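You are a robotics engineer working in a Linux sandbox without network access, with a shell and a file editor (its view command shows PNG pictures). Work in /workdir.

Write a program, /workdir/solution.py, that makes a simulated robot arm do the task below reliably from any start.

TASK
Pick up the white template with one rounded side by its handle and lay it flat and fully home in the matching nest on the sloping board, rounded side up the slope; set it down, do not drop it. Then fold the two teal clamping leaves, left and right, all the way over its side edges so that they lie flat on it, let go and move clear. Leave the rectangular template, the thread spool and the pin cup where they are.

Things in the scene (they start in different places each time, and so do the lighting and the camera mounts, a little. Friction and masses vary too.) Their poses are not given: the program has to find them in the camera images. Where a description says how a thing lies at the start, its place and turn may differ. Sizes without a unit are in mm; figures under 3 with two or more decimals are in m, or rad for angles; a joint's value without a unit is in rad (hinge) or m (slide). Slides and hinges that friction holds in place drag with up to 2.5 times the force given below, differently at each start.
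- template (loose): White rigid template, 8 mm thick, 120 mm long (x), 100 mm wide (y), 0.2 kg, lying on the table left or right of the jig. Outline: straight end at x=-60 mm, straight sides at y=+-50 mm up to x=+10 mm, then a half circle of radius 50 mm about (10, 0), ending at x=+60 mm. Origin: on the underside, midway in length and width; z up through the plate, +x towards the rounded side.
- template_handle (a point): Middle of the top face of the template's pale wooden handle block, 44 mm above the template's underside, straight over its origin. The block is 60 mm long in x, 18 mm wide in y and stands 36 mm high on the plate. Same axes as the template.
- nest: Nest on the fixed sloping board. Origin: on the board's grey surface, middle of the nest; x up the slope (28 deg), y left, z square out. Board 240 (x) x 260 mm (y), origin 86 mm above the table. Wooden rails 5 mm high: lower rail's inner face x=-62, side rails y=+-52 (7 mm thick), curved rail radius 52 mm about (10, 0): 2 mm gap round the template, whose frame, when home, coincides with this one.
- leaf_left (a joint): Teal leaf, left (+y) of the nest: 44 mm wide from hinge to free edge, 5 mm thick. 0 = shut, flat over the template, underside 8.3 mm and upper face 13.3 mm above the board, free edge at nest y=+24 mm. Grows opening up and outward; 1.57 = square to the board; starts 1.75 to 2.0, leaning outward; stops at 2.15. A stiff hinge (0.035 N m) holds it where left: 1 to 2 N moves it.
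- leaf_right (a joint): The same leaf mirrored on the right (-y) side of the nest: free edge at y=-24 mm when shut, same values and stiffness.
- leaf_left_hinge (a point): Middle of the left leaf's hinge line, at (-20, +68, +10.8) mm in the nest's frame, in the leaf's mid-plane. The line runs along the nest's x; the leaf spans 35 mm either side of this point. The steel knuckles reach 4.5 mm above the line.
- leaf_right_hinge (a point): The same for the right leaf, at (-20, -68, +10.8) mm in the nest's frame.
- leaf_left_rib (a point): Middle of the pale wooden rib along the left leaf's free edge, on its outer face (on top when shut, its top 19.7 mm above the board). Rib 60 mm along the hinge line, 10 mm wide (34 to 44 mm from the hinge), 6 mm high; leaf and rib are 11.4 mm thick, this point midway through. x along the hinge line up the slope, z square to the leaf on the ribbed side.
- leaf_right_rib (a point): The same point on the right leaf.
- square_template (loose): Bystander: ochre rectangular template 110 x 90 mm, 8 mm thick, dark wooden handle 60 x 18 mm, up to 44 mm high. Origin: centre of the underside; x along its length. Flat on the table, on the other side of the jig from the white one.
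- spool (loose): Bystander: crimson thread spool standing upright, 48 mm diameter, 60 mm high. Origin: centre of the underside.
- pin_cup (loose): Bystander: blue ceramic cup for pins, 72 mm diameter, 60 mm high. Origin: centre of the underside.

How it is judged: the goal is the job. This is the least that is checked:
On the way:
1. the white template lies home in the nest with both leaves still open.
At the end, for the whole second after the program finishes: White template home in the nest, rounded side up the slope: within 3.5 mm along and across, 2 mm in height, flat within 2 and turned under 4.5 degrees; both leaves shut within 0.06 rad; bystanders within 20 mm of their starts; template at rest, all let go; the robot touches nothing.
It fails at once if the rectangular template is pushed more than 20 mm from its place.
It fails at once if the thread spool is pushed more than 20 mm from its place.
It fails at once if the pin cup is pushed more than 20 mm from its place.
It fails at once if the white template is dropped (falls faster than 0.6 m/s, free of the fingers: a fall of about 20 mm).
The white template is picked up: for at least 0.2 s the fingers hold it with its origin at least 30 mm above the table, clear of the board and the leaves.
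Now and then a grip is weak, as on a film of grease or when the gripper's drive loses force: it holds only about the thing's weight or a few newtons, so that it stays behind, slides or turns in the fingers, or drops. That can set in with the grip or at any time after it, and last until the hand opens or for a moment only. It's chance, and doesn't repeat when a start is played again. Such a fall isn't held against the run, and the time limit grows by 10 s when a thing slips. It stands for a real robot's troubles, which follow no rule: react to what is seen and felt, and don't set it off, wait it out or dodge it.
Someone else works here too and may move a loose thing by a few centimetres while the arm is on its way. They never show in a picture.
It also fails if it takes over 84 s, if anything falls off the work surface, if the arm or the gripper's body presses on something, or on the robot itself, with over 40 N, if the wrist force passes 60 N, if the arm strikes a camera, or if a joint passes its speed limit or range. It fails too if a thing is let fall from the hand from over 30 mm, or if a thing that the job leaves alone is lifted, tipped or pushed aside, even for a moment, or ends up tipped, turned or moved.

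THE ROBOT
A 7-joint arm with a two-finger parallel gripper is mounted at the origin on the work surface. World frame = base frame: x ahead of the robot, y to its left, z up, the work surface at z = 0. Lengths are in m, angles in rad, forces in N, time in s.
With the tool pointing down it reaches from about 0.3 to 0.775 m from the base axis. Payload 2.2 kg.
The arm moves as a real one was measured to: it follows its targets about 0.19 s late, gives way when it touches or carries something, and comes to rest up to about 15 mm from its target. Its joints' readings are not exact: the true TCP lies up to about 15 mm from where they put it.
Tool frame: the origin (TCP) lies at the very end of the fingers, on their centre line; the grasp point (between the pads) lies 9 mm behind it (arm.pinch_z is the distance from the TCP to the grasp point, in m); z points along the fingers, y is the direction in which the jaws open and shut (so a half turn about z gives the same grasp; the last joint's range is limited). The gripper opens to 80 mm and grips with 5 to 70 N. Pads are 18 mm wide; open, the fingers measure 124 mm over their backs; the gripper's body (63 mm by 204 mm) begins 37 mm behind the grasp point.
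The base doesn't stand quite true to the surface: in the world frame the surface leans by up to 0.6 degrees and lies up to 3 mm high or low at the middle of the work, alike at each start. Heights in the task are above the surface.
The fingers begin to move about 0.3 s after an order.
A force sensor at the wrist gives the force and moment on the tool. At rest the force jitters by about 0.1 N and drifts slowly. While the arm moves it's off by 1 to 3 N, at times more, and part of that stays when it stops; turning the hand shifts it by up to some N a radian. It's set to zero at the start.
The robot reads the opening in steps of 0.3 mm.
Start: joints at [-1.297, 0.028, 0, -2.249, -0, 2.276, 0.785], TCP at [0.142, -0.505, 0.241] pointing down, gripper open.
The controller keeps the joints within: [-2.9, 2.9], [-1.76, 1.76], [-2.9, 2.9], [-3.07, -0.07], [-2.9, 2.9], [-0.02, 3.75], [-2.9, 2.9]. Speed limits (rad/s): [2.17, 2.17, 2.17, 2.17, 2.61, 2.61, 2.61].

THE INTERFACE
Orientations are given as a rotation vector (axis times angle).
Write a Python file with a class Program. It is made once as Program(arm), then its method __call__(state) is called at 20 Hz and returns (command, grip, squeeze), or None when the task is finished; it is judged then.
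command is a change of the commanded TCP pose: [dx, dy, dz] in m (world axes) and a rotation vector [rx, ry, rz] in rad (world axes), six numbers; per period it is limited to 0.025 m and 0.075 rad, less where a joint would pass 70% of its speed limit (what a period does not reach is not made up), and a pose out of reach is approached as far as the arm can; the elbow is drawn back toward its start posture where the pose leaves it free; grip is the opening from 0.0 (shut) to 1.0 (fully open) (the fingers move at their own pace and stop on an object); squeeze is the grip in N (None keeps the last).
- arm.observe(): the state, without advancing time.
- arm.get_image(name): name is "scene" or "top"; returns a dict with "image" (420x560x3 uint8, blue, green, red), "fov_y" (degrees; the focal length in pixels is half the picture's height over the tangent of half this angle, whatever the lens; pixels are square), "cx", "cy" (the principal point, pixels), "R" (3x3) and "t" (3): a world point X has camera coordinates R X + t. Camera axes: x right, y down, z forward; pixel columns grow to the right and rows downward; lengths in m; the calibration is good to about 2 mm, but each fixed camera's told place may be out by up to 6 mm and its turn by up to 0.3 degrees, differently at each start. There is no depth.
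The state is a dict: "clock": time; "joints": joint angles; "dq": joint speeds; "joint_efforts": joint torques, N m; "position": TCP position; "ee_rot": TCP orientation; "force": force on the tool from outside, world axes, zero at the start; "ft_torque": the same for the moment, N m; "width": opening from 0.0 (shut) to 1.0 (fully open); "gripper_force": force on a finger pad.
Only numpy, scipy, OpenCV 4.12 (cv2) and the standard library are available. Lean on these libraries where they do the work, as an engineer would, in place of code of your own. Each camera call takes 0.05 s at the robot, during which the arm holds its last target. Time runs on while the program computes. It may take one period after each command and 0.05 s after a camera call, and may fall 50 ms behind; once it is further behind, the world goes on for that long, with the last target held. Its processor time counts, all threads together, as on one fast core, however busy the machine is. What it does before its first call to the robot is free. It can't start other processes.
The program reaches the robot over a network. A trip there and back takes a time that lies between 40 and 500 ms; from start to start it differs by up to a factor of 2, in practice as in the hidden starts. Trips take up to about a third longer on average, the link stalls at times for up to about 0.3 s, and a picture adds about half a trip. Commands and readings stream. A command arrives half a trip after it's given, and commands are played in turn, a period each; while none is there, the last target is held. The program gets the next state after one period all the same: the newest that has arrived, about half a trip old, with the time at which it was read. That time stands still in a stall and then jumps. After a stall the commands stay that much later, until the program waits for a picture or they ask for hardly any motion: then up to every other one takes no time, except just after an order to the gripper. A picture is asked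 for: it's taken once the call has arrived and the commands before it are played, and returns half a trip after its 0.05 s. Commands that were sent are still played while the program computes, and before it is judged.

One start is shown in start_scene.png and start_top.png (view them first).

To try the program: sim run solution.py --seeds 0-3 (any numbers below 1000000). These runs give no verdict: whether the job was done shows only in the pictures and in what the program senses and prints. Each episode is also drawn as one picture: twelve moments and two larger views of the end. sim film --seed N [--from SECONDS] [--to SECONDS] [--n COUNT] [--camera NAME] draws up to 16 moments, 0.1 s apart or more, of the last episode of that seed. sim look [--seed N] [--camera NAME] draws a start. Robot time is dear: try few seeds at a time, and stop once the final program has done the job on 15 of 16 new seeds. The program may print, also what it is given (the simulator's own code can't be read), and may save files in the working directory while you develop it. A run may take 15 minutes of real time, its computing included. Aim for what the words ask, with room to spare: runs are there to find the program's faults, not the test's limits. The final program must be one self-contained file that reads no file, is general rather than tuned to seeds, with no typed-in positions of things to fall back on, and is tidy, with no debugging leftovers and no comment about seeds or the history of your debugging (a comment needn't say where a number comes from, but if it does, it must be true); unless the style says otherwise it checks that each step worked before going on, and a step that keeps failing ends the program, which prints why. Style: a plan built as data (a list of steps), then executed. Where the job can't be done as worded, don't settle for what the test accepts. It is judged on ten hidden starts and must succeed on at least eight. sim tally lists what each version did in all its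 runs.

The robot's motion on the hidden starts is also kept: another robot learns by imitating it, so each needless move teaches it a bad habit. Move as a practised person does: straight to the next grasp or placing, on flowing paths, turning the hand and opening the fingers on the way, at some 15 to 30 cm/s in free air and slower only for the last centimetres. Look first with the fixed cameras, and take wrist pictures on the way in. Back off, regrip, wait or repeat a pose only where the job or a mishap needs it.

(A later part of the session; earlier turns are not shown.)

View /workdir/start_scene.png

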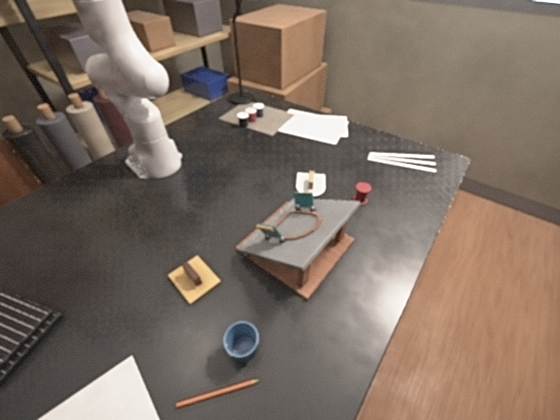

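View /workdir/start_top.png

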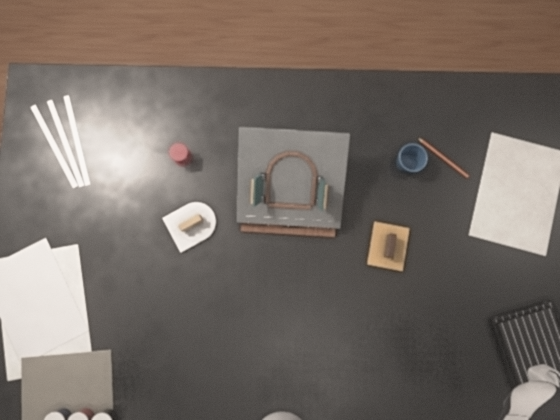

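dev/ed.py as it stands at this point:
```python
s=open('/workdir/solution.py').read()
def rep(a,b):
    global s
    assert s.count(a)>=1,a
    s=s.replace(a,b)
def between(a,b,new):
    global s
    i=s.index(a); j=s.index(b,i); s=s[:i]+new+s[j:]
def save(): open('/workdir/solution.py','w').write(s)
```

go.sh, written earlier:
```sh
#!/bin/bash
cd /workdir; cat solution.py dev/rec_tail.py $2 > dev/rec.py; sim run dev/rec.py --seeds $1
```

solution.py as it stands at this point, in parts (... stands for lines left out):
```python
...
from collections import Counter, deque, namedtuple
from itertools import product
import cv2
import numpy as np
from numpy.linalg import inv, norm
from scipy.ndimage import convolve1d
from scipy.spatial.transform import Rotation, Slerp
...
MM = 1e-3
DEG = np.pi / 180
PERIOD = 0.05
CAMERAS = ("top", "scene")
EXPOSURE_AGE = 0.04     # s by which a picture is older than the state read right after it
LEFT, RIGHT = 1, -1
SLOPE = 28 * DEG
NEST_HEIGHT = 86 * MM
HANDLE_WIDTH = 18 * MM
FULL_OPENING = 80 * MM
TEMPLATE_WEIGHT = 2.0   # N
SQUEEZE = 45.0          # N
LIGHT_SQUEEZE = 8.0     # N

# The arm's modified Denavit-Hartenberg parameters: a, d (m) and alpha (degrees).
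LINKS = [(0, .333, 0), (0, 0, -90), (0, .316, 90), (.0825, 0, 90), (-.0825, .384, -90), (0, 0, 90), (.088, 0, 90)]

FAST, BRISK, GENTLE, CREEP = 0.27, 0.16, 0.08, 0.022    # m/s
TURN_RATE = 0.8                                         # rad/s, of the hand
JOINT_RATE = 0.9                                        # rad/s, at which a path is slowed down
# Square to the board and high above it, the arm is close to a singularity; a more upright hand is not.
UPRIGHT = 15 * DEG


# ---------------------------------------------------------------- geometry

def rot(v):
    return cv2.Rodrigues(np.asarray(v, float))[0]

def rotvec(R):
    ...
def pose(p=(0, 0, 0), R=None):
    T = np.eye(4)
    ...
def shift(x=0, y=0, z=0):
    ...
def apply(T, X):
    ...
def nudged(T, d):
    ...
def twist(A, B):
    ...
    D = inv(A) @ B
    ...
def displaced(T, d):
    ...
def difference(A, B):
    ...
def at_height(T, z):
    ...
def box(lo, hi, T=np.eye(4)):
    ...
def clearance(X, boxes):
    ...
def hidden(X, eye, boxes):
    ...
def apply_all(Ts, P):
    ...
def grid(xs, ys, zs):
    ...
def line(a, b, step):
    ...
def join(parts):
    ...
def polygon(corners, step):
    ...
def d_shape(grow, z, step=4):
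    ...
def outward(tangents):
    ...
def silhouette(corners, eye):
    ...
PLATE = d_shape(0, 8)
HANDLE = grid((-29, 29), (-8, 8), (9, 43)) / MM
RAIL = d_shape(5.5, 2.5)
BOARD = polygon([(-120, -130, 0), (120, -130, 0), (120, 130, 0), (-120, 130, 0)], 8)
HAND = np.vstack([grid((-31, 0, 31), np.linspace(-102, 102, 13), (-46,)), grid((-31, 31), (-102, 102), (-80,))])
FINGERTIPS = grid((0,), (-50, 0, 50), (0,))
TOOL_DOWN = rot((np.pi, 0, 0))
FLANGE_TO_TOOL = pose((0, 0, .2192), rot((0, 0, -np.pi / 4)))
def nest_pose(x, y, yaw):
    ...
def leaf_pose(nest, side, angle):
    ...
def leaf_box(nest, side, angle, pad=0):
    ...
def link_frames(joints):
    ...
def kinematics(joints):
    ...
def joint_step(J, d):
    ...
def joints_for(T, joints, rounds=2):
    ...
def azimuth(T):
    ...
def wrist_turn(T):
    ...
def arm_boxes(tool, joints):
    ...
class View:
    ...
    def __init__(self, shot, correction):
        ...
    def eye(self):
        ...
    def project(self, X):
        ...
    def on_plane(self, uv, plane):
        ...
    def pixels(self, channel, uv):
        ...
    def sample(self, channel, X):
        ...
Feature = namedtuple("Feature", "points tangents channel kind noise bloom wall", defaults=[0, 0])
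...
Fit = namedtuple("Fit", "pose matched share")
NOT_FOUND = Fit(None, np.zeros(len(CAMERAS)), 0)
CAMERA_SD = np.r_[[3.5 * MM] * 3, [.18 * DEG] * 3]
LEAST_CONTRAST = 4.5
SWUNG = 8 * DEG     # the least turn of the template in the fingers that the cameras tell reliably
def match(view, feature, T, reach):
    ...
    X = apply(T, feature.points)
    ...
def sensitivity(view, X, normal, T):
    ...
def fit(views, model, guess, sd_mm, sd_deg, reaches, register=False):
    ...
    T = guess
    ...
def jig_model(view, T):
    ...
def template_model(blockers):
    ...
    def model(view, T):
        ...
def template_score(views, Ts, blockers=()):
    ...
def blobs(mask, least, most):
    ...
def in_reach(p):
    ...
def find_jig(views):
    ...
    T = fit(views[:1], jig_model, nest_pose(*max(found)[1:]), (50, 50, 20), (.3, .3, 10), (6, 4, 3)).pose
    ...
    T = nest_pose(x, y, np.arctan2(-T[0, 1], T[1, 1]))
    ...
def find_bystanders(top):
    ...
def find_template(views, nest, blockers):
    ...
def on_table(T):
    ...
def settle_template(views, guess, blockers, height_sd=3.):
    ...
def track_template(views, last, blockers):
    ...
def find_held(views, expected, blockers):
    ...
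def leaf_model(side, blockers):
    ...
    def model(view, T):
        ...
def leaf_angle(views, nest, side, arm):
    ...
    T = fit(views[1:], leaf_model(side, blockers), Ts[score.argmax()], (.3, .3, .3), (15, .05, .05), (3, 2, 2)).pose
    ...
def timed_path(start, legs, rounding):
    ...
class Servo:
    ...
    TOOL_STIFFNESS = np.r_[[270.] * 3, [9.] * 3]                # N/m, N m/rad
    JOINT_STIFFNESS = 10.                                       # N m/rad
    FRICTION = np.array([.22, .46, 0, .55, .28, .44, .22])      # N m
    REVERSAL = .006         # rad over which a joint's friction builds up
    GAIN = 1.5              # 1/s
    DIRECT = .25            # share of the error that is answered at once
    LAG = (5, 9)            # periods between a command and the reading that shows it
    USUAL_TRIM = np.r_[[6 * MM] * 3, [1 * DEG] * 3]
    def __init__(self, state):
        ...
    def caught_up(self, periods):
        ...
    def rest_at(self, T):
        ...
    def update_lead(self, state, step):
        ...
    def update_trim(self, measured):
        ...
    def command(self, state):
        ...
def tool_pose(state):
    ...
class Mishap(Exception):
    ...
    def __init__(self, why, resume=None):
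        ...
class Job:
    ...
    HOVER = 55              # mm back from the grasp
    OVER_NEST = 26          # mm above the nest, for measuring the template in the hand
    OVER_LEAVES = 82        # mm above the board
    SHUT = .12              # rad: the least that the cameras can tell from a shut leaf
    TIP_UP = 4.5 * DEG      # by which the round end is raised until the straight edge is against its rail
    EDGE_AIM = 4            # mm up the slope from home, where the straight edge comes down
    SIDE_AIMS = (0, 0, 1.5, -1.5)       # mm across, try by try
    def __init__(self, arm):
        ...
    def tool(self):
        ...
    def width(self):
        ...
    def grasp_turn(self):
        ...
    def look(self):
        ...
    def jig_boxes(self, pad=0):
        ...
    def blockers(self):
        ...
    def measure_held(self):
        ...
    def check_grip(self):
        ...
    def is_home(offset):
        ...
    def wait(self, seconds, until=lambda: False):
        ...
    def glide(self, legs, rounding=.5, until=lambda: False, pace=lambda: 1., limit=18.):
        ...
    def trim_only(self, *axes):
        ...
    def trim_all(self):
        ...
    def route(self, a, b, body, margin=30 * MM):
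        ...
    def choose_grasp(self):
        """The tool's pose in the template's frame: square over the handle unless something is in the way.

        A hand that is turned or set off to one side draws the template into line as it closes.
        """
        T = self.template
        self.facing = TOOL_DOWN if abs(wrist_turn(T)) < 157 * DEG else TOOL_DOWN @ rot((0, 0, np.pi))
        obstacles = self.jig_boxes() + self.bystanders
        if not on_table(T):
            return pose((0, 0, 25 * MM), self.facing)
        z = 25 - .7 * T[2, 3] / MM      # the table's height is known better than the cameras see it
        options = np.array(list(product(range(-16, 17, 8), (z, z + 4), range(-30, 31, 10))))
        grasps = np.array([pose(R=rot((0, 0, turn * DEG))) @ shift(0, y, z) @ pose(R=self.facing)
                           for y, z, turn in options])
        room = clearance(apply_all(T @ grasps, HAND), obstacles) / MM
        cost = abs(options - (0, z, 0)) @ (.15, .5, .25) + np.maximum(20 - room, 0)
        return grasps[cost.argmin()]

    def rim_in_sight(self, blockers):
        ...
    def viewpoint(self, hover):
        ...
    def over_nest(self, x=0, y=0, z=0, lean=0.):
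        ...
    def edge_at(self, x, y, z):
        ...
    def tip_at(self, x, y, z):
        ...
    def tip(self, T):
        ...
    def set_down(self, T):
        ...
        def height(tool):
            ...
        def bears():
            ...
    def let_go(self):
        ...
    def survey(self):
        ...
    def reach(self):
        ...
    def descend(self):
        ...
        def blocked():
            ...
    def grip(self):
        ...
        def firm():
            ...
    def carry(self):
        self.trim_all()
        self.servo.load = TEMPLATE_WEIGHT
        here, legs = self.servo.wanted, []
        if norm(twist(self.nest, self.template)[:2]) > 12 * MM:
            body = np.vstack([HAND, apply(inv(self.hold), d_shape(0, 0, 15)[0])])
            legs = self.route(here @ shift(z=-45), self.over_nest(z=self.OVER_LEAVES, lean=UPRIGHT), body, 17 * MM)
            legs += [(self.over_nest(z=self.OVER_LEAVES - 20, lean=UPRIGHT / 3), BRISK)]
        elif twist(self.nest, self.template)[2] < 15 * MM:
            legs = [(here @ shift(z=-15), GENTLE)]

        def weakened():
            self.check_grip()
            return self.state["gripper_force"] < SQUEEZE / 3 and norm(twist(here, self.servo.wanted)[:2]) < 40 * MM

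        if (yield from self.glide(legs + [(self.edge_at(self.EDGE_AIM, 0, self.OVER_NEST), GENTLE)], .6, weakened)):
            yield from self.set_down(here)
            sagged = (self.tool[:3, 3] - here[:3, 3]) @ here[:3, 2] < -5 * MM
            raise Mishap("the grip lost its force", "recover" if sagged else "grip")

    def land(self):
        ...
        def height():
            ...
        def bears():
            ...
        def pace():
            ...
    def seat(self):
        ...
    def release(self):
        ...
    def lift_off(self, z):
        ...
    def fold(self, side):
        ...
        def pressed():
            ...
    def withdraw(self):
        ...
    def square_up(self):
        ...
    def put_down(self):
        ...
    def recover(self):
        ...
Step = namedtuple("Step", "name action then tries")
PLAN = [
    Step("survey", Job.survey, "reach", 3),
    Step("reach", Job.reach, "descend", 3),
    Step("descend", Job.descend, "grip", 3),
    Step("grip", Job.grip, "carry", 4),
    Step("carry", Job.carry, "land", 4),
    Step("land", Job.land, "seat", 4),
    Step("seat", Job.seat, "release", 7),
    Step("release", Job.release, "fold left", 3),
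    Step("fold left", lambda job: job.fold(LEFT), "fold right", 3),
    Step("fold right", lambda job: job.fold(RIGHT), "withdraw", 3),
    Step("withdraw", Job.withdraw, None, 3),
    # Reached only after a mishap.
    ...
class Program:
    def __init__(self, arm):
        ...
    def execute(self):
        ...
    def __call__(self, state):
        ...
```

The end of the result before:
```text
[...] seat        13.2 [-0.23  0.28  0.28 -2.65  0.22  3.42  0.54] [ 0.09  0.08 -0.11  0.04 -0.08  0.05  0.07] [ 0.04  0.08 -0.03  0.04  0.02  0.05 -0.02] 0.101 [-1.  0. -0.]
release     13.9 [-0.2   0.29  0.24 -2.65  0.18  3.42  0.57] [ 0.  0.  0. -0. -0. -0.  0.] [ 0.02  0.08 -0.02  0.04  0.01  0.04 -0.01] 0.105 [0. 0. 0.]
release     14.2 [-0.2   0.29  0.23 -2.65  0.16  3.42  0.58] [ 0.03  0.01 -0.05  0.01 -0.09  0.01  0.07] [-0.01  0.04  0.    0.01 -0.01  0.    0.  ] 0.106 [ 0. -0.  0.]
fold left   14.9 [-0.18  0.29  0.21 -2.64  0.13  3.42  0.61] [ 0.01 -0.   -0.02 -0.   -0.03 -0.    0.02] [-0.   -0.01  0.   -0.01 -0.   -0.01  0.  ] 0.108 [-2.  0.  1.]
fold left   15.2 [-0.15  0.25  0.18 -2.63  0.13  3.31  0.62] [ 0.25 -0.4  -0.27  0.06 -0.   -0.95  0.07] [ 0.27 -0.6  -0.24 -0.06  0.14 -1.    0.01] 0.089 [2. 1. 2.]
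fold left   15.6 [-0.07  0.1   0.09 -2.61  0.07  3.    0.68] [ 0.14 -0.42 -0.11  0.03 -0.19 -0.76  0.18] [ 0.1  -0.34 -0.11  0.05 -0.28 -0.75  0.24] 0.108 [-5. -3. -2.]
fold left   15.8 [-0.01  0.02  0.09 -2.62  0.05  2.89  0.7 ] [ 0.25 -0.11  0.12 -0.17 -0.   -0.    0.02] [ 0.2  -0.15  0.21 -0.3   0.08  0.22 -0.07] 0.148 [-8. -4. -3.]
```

```bash
cd /workdir/dev && cat > arm.py <<'EOF'
import sys,pickle; sys.path.insert(0,'/workdir')
from solution import *
FORE=[(0,0,0,50),(0,45,0,49),(0,82,0,47),(0,85,-50,38),(0,80,-100,33),(0,65,-150,36),(0,30,-195,50),(0,0,-240,58),(0,0,-300,58),(0,0,-360,60)]
WRIST=[(45,0,0,46),(88,0,0,46),(88,40,0,42),(88,-45,0,45)]
TOOL=[(0,0,-135,44),(0,0,-165,46)]
def balls(j):
    F=link_frames(j); T=F[-1]@FLANGE_TO_TOOL
    return [(apply(f,np.array(b[:3])*MM),b[3]*MM) for f,B in((F[4],FORE),(F[5],WRIST),(T,TOOL)) for b in B]
def hid(X,eye,j):
    T=kinematics(j)[0]; out=hidden(X,eye,[box((-26,-108,-135),(26,108,-42),T)])
    ray=(eye-X)/norm(eye-X,axis=1,keepdims=True)
    for c,r in balls(j): out|=norm(np.cross(c-X,ray),axis=1)<r
    return out
if __name__=='__main__':
  rows=[]
  for k in ('7552','9520','0009','3632'):
    D=pickle.load(open(f'/workdir/data/r{k}.pkl','rb')); S=D['shots']; N=D['nest']; out=[]
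    for a,b in zip(S[::2],S[1::2]):
        if b['step'] in('land','seat') and len(out)<2:
            v=View(b['shot'],D['corr'][0]); st=b['state']
            im=b['shot']['image']; o=v.project(N[:3,3])-(75,40); z=3
            im=cv2.warpAffine(im,np.array([[z,0,-o[0]*z],[0,z,-o[1]*z]]),(450,450),flags=cv2.INTER_CUBIC)
            for c,r in balls(st['joints']):
                d=(c-v.eye)@v.pose[:3,2]; cv2.circle(im,tuple(((v.project(c)-o)*z).astype(int)),int(r*v.f/d*z),(0,0,255),1)
            out.append(im)
    rows.append(np.vstack(out+out[:2-len(out)]))
  cv2.imwrite('/workdir/pics/v.png',np.hstack(rows))
EOF
python arm.py
```

View /workdir/pics/v.png

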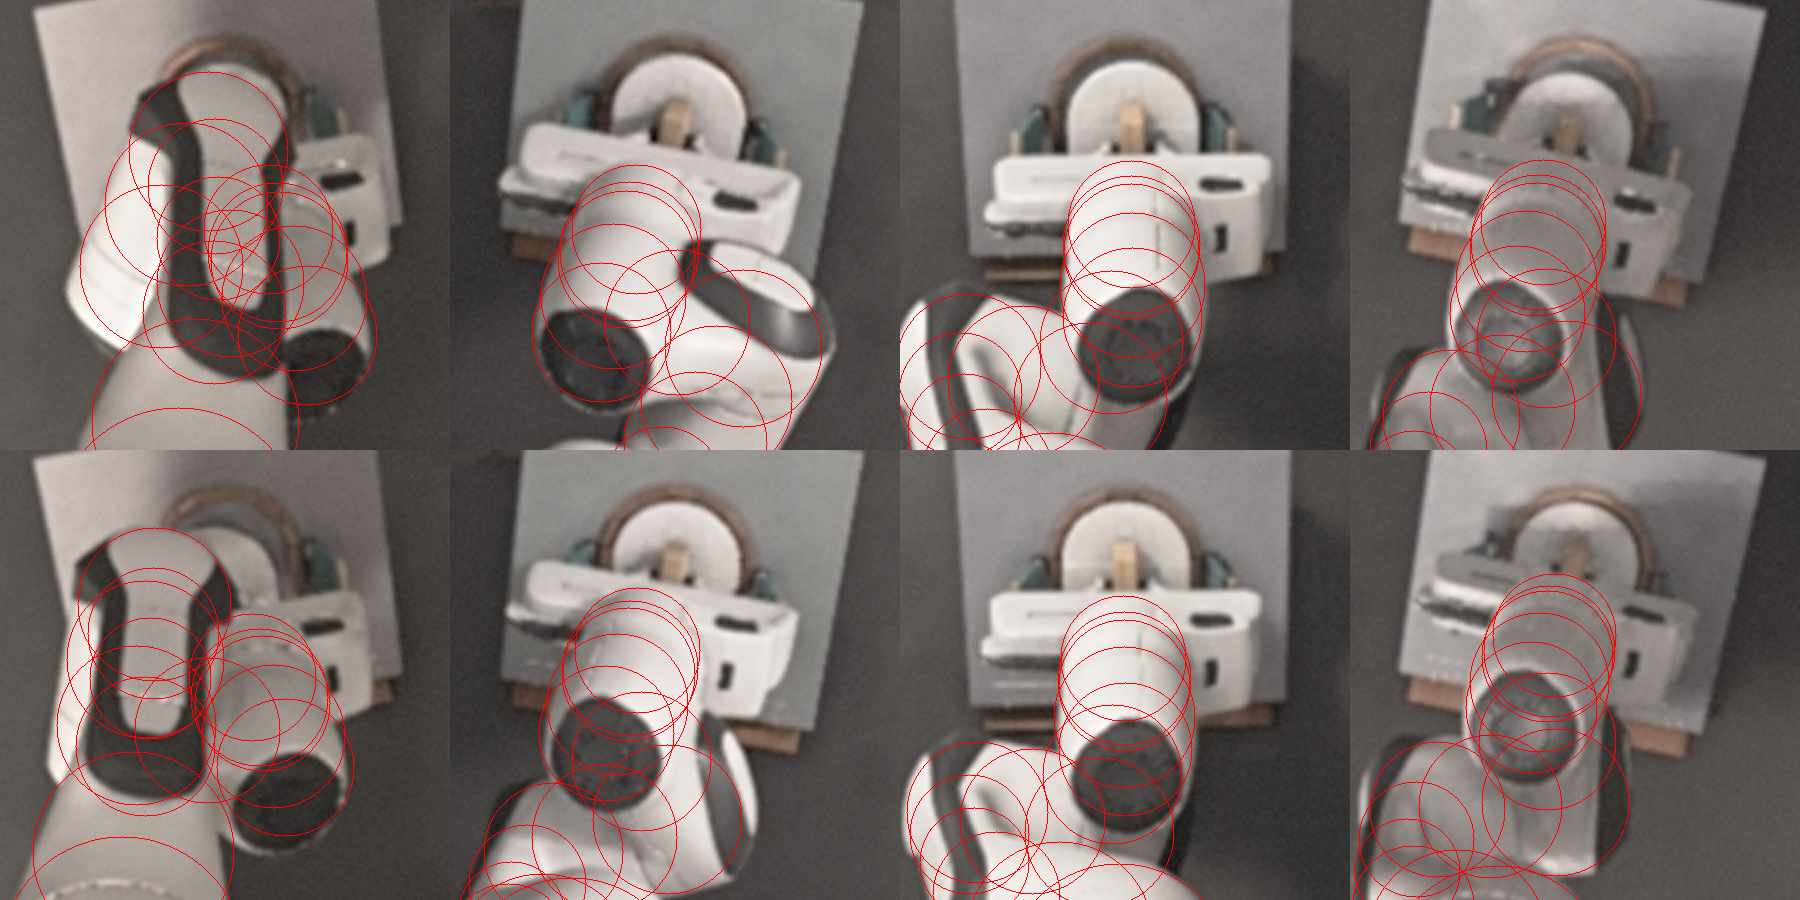

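```bash
cd /workdir/dev && cat > vis.py <<'EOF'
from arm import *
post=np.array([0,0.028,0,-2.249,0,2.276,.785]); eye=np.array([.41,-.01,1.24])
hold=pose((0,0,.022),TOOL_DOWN)
def follow(T0,T1,q,n,pull):
    for i in range(n):
        q=joints_for(displaced(T0,difference(T0,T1)*(i+1)/n),q,3)
        e=np.linalg.svd(kinematics(q)[1])[2][-1]; p=post.copy(); 
        q=q+e*pull*(-q[2]*e[2])
    return joints_for(T1,q,5)
arc=PLATE[0][PLATE[0][:,0]>0.0]
print(len(arc))
for x,y,yaw in [(.52,-.09,15),(.52,-.09,5),(.532,-.077,10.4),(.52,-.04,5),(.52,0,5),(.52,0,15),(.52,.04,15),(.56,-.09,15),(.56,-.05,10),(.56,0,15),(.6,-.09,15),(.6,0,15),(.66,-.09,15)]:
    N=nest_pose(x,y,yaw*DEG); row=[]
    for lean,dx,dz in((-4.5,4,31),(0,4,26),(5,4,30),(10,4,36),(15,4,45)):
        T=N@shift(dx,0,dz)@pose(R=rot((0,lean*DEG,0)))
        A=N@shift(0,0,82)@pose(R=rot((0,UPRIGHT,0)))@hold
        q=follow(kinematics(post)[0],A,post,20,.5)
        q1=follow(A,T@hold,q,15,0); q2=follow(A,T@hold,q,40,.6)
        row.append('%2d/%2d q5 %.1f'%((~hid(apply(T,arc),eye,q1)).sum(),(~hid(apply(T,arc),eye,q2)).sum(),q2[4]))
    print(x,y,yaw,' | '.join(row))
EOF
python vis.py
```

```text
43
0.52 -0.09 15 31/31 q5 1.7 | 33/32 q5 1.4 | 39/39 q5 1.0 | 37/37 q5 0.6 | 35/35 q5 0.3
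0.52 -0.09 5 26/28 q5 1.9 | 35/35 q5 1.5 | 39/39 q5 0.9 | 37/37 q5 0.4 | 33/33 q5 0.2
0.532 -0.077 10.4 28/29 q5 1.8 | 35/34 q5 1.4 | 39/39 q5 0.9 | 37/37 q5 0.5 | 33/33 q5 0.2
0.52 -0.04 5 16/25 q5 2.1 | 35/36 q5 1.6 | 39/39 q5 0.8 | 37/37 q5 0.3 | 33/33 q5 0.1
0.52 0 5 13/22 q5 2.3 | 41/41 q5 1.7 | 39/39 q5 0.6 | 37/37 q5 0.2 | 33/33 q5 0.1
0.52 0 15 27/28 q5 1.9 | 36/36 q5 1.6 | 39/39 q5 1.0 | 37/37 q5 0.5 | 33/33 q5 0.2
0.52 0.04 15 23/27 q5 2.1 | 41/41 q5 1.6 | 39/39 q5 0.9 | 37/37 q5 0.3 | 33/33 q5 0.2
0.56 -0.09 15 31/30 q5 1.6 | 37/34 q5 1.3 | 39/39 q5 0.8 | 35/35 q5 0.5 | 33/33 q5 0.3
0.56 -0.05 10 22/30 q5 1.8 | 41/41 q5 1.3 | 39/39 q5 0.8 | 35/35 q5 0.4 | 33/33 q5 0.2
0.56 0 15 23/30 q5 1.8 | 41/41 q5 1.3 | 37/37 q5 0.8 | 35/35 q5 0.4 | 33/33 q5 0.2
0.6 -0.09 15 37/32 q5 1.4 | 41/37 q5 1.1 | 37/37 q5 0.7 | 35/35 q5 0.4 | 31/31 q5 0.2
0.6 0 15 43/35 q5 1.6 | 39/39 q5 1.1 | 37/37 q5 0.6 | 35/35 q5 0.3 | 31/31 q5 0.2
0.66 -0.09 15 41/36 q5 1.2 | 39/39 q5 0.8 | 35/35 q5 0.5 | 33/33 q5 0.3 | 25/25 q5 0.2
```

```bash
cd /workdir/dev && cat > vis2.py <<'EOF'
exec(open('vis.py').read().split('print(len')[0])
for x,y,yaw in [(.5,-.1,17),(.52,-.09,15),(.52,-.09,5),(.532,-.077,10.4),(.52,-.04,5),(.52,0,5),(.52,0,15),(.52,.04,15),(.52,.09,-15),(.56,-.09,15),(.56,0,15),(.6,-.09,15),(.67,-.09,15),(.67,.09,-15),(.67,0,0)]:
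    N=nest_pose(x,y,yaw*DEG); row=[]
    for pitch in (8,10,12):
      hold=pose((0,0,.022),rot((0,pitch*DEG,0))@TOOL_DOWN); s=''
      for lean,dx,dz in((-4.5,4,31),(0,-2,0)):
        T=N@shift(dx,0,dz)@pose(R=rot((0,lean*DEG,0)))
        A=N@shift(0,0,82)@pose(R=rot((0,UPRIGHT-pitch*DEG,0)))@hold
        q=follow(kinematics(post)[0],A,post,20,.5); q2=follow(A,T@hold,q,15,0)
        s+='%2d/%2d q5 %4.1f  '%((~hid(apply(T,arc),eye,q2)).sum(),(~hidden(apply(T,arc),eye,arm_boxes(T@hold,q2))).sum(),q2[4])
      row.append(s)
    print('%.2f %5.2f %3d'%(x,y,yaw),' | '.join(row))
EOF
python vis2.py
```

```text
0.50 -0.10  17 36/22 q5  1.1  39/26 q5  0.9   | 39/25 q5  1.0  39/29 q5  0.8   | 41/28 q5  0.8  37/31 q5  0.6  
0.52 -0.09  15 40/27 q5  1.1  39/32 q5  0.8   | 41/30 q5  0.9  37/34 q5  0.7   | 39/33 q5  0.8  37/33 q5  0.5  
0.52 -0.09   5 41/40 q5  1.0  39/36 q5  0.6   | 39/38 q5  0.8  37/34 q5  0.5   | 39/37 q5  0.6  37/33 q5  0.4  
0.53 -0.08  10 41/36 q5  1.0  37/35 q5  0.7   | 39/38 q5  0.8  37/34 q5  0.5   | 39/37 q5  0.7  37/33 q5  0.4  
0.52 -0.04   5 41/39 q5  0.9  37/33 q5  0.5   | 39/37 q5  0.7  37/31 q5  0.4   | 39/35 q5  0.5  37/29 q5  0.3  
0.52  0.00   5 41/39 q5  0.6  37/33 q5  0.3   | 39/37 q5  0.4  37/31 q5  0.2   | 39/33 q5  0.3  37/29 q5  0.2  
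0.52  0.00  15 41/39 q5  1.1  37/33 q5  0.7   | 39/37 q5  0.9  37/31 q5  0.5   | 39/33 q5  0.7  37/29 q5  0.4  
0.52  0.04  15 41/39 q5  1.0  37/33 q5  0.5   | 39/35 q5  0.7  37/29 q5  0.4   | 39/33 q5  0.5  35/27 q5  0.3  
0.52  0.09 -15 41/39 q5 -1.1  39/33 q5 -0.8   | 41/38 q5 -0.9  37/31 q5 -0.7   | 39/35 q5 -0.8  37/26 q5 -0.5  
0.56 -0.09  15 41/31 q5  0.9  37/34 q5  0.6   | 39/34 q5  0.7  37/33 q5  0.5   | 39/36 q5  0.6  35/31 q5  0.4  
0.56  0.00  15 39/37 q5  0.7  37/31 q5  0.4   | 39/33 q5  0.6  37/29 q5  0.4   | 37/31 q5  0.5  35/25 q5  0.3  
0.60 -0.09  15 39/36 q5  0.6  37/33 q5  0.4   | 39/36 q5  0.6  35/31 q5  0.4   | 37/34 q5  0.5  35/30 q5  0.3  
0.67 -0.09  15 37/34 q5  0.4  35/30 q5  0.3   | 37/33 q5  0.4  33/28 q5  0.3   | 35/31 q5  0.3  31/26 q5  0.2  
0.67  0.09 -15 37/33 q5 -0.4  35/27 q5 -0.3   | 37/29 q5 -0.4  34/26 q5 -0.3   | 35/28 q5 -0.3  30/24 q5 -0.2  
0.67  0.00   0 37/29 q5  0.0  35/23 q5  0.0   | 35/27 q5  0.0  33/21 q5  0.0   | 35/25 q5  0.0  33/19 q5  0.0
```

```bash
cd /workdir/dev && cat > e5.py <<'EOF'
from ed import *
rep('''# Square to the board and high above it, the arm is close to a singularity; a more upright hand is not.
UPRIGHT = 15 * DEG
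''','''# With the hand square to the board the wrist is close to a singularity and the forearm can swing over the nest
# and hide it. So the hand is kept more upright: a little by how it takes the handle, and more when high up.
GRASP_PITCH = 8 * DEG
UPRIGHT = 7 * DEG       # on top of that
''')
rep('''        self.facing = TOOL_DOWN if abs(wrist_turn(T)) < 157 * DEG else TOOL_DOWN @ rot((0, 0, np.pi))
''','''        half_turn = np.pi if abs(wrist_turn(T)) > 157 * DEG else 0
        self.facing = rot((0, GRASP_PITCH, 0)) @ TOOL_DOWN @ rot((0, 0, half_turn))
''')
rep("self.route(here @ shift(z=-45), self.over_nest(z=self.OVER_LEAVES, lean=UPRIGHT), body, 17 * MM)",
    "self.route(lifted(45), self.over_nest(z=self.OVER_LEAVES, lean=UPRIGHT), body, 17 * MM)")
rep("legs = [(here @ shift(z=-15), GENTLE)]","legs = [(lifted(15), GENTLE)]")
rep('''        here, legs = self.servo.wanted, []
''','''        here, legs = self.servo.wanted, []

        def lifted(z):
            return here @ inv(self.hold) @ shift(z=z) @ self.hold

''')
rep("square over the handle unless something is in the way","in line with the handle unless something is in the way")
save()
EOF
python e5.py; cd ..; dev/go.sh 103,1,3
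```

```text
seed 103: ran (31.7 s, 0.11 s of it while the program computed)
  peaks (forces smoothed over 0.04 s; joint_speed as a share of its limit): {'wrist_N': 14.41, 'joint_speed': 0.4}; upsets: ['template was moved 18 mm at 2.2 s']
  printed:
       0.0 None/find_jig [ 0.  0.  0. -0. -0.  0.] n=[151.  98.] 1.00
       0.0 None/settle_template [ 515.4 -368.3   -1.7    0.2    0.2    3.4] n=[138. 136.] 0.99
       3.2 reach/settle_template [ 514.  -386.2   -1.6    0.3    0.1    3.8] n=[ 0. 67.] 0.91
       9.5 land/find_held [-3.   3.8 25.7 -0.2 -4.9 -0.2] n=[39. 73.] 0.94
       13.5 seat/find_held [-8.9  1.9  4.5  0.5 -0.3 -0.1] n=[36. 55.] 0.96
    15.1 s, seat: the template is not in the nest but -8.9, 1.9, 4.5 mm off
       15.3 land/find_held [ 1.1 -1.7 31.8  0.1 -3.6 -0.1] n=[41. 76.] 0.96
       19.1 seat/find_held [-2.2 -2.2  1.   0.5 -0.9  0.4] n=[37. 57.] 0.99
       20.4 release/release [-3.  -1.9  1.  -0.1  0.3 -0. ] n=[35. 56.] 0.96
    Seen at the end: template -2.4, -1.5, 1.3 mm from home, leaves at 0.03 and -0.06 rad.
    Done: the template is home and both leaves are shut.
       29.7 withdraw/leaf_angle [-20.1 -68.1  10.8  -3.7  -0.    0. ] n=[19.] 0.86
       29.7 withdraw/withdraw [-2.4 -1.5  1.3  0.1  0.5  0. ] n=[61. 47.] 0.71
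    id 7552 leaves {1: 0.03, -1: -0.06} grasp [ 0.  0. 26.] hold [ 6.5 -5.4 22.2]
        reach 0.5-3.1 Fmax 2 dq 0.53 ;    descend 3.2-5.4 Fmax 1 dq 0.32 ;    grip 5.5-6.0 Fmax 1 dq 0.05 ;    carry 6.1-9.3 Fmax 3 dq 1.05 ;    land 9.4-17.7 Fmax 2 dq 1.04 ;    seat 12.1-19.1 Fmax 12 dq 0.64 ;    fold left 20.4-24.3 Fmax 10 dq 0.68 tip [-20.9  57.2  17.5];    fold right 24.3-28.4 Fmax 15 dq 0.50 tip [-20.5 -61.9  18.9];
seed 1: ran (26.22 s, 0.05 s of it while the program computed)
  peaks (forces smoothed over 0.04 s; joint_speed as a share of its limit): {'wrist_N': 13.16, 'joint_speed': 0.36}
  printed:
       0.0 None/find_jig [ 0.  0.  0.  0. -0.  0.] n=[151.  85.] 0.98
       0.0 None/settle_template [523.3 294.    4.9   0.1  -0.1 -15.6] n=[135.   5.] 0.91
       4.6 reach/settle_template [523.8 293.6   4.8   0.1  -0.1 -17.3] n=[65.  5.] 0.85
       11.5 land/find_held [ 6.1  5.5 32.9 -0.2 -4.3  0.1] n=[47. 51.] 0.82
       14.7 seat/find_held [-1.1 -0.5  2.2  0.1  0.   0. ] n=[37. 54.] 0.97
       15.5 release/release [-2.7 -0.7  0.7  0.4  0.2 -0. ] n=[27. 52.] 0.94
    Seen at the end: template -2.1, -0.5, 1.5 mm from home, leaves at -0.02 and -0.01 rad.
    Done: the template is home and both leaves are shut.
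       24.6 withdraw/leaf_angle [-20.  -68.   10.8  -0.6  -0.    0. ] n=[19.] 0.86
       24.6 withdraw/withdraw [-2.1 -0.5  1.5  0.4  0.3 -0. ] n=[74. 51.] 0.80
    id 6905 leaves {1: -0.02, -1: -0.01} grasp [ 0.  0. 26.] hold [-3.3 -6.7 25.8]
        reach 0.4-4.5 Fmax 2 dq 0.54 ;    descend 4.6-7.0 Fmax 2 dq 0.46 ;    grip 7.1-7.6 Fmax 1 dq 0.02 ;    carry 7.7-11.3 Fmax 3 dq 0.94 ;    land 11.3-13.3 Fmax 3 dq 0.16 ;    seat 13.3-14.7 Fmax 8 dq 0.36 ;    fold left 15.5-19.3 Fmax 5 dq 0.64 tip [-20.1  58.   16.9];    fold right 19.4-23.2 Fmax 13 dq 0.48 tip [-21.4 -58.6  17.9];
seed 3: ran (26.86 s, 0.06 s of it while the program computed)
  peaks (forces smoothed over 0.04 s; joint_speed as a share of its limit): {'wrist_N': 13.28, 'joint_speed': 0.36}; upsets: ['template was moved 25 mm at 3.6 s']
  printed:
       0.0 None/find_jig [-0. -0.  0. -0. -0. -0.] n=[151.  94.] 0.98
       0.0 None/settle_template [527.  284.6   3.    0.1   0.1 -29.7] n=[138.  78.] 0.90
       4.9 reach/settle_template [515.2 305.1   3.2   0.2   0.2 -30.7] n=[ 0. 74.] 0.81
       11.0 land/find_held [ 5.4 -2.8 29.6 -0.1 -3.7 -0.2] n=[50. 72.] 0.88
       14.7 seat/find_held [-1.  -1.4  0.1  0.1 -0.5  0.1] n=[40. 62.] 0.91
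       15.7 release/release [-1.  -1.1 -0.2 -0.1  0.2  0. ] n=[37. 57.] 0.90
    Seen at the end: template -1.5, -1.1, -0.2 mm from home, leaves at -0.04 and -0.03 rad.
    Done: the template is home and both leaves are shut.
       25.1 withdraw/leaf_angle [-19.9 -68.   10.8  -1.8   0.   -0. ] n=[18.] 0.82
       25.1 withdraw/withdraw [-1.5 -1.1 -0.2  0.   0.4 -0.1] n=[65. 43.] 0.70
    id 0009 leaves {1: -0.04, -1: -0.03} grasp [ 0.  0. 23.] hold [-0.4  0.8 23.1]
        reach 0.5-4.8 Fmax 2 dq 0.69 ;    descend 4.9-6.9 Fmax 1 dq 0.23 ;    grip 7.0-7.5 Fmax 1 dq 0.06 ;    carry 7.5-10.8 Fmax 4 dq 0.95 ;    land 10.9-13.3 Fmax 3 dq 0.36 ;    seat 13.3-14.7 Fmax 8 dq 0.37 ;    fold left 15.7-19.7 Fmax 3 dq 0.75 tip [-20.2  56.4  16. ];    fold right 19.7-23.7 Fmax 13 dq 0.52 tip [-21.  -57.1  15.5];
seed 1 drawn, picture: /workdir/pics/film_55_1.png
seed 3 drawn, picture: /workdir/pics/film_55_3.png
seed 103 drawn, picture: /workdir/pics/film_55_103.png
3 run
```

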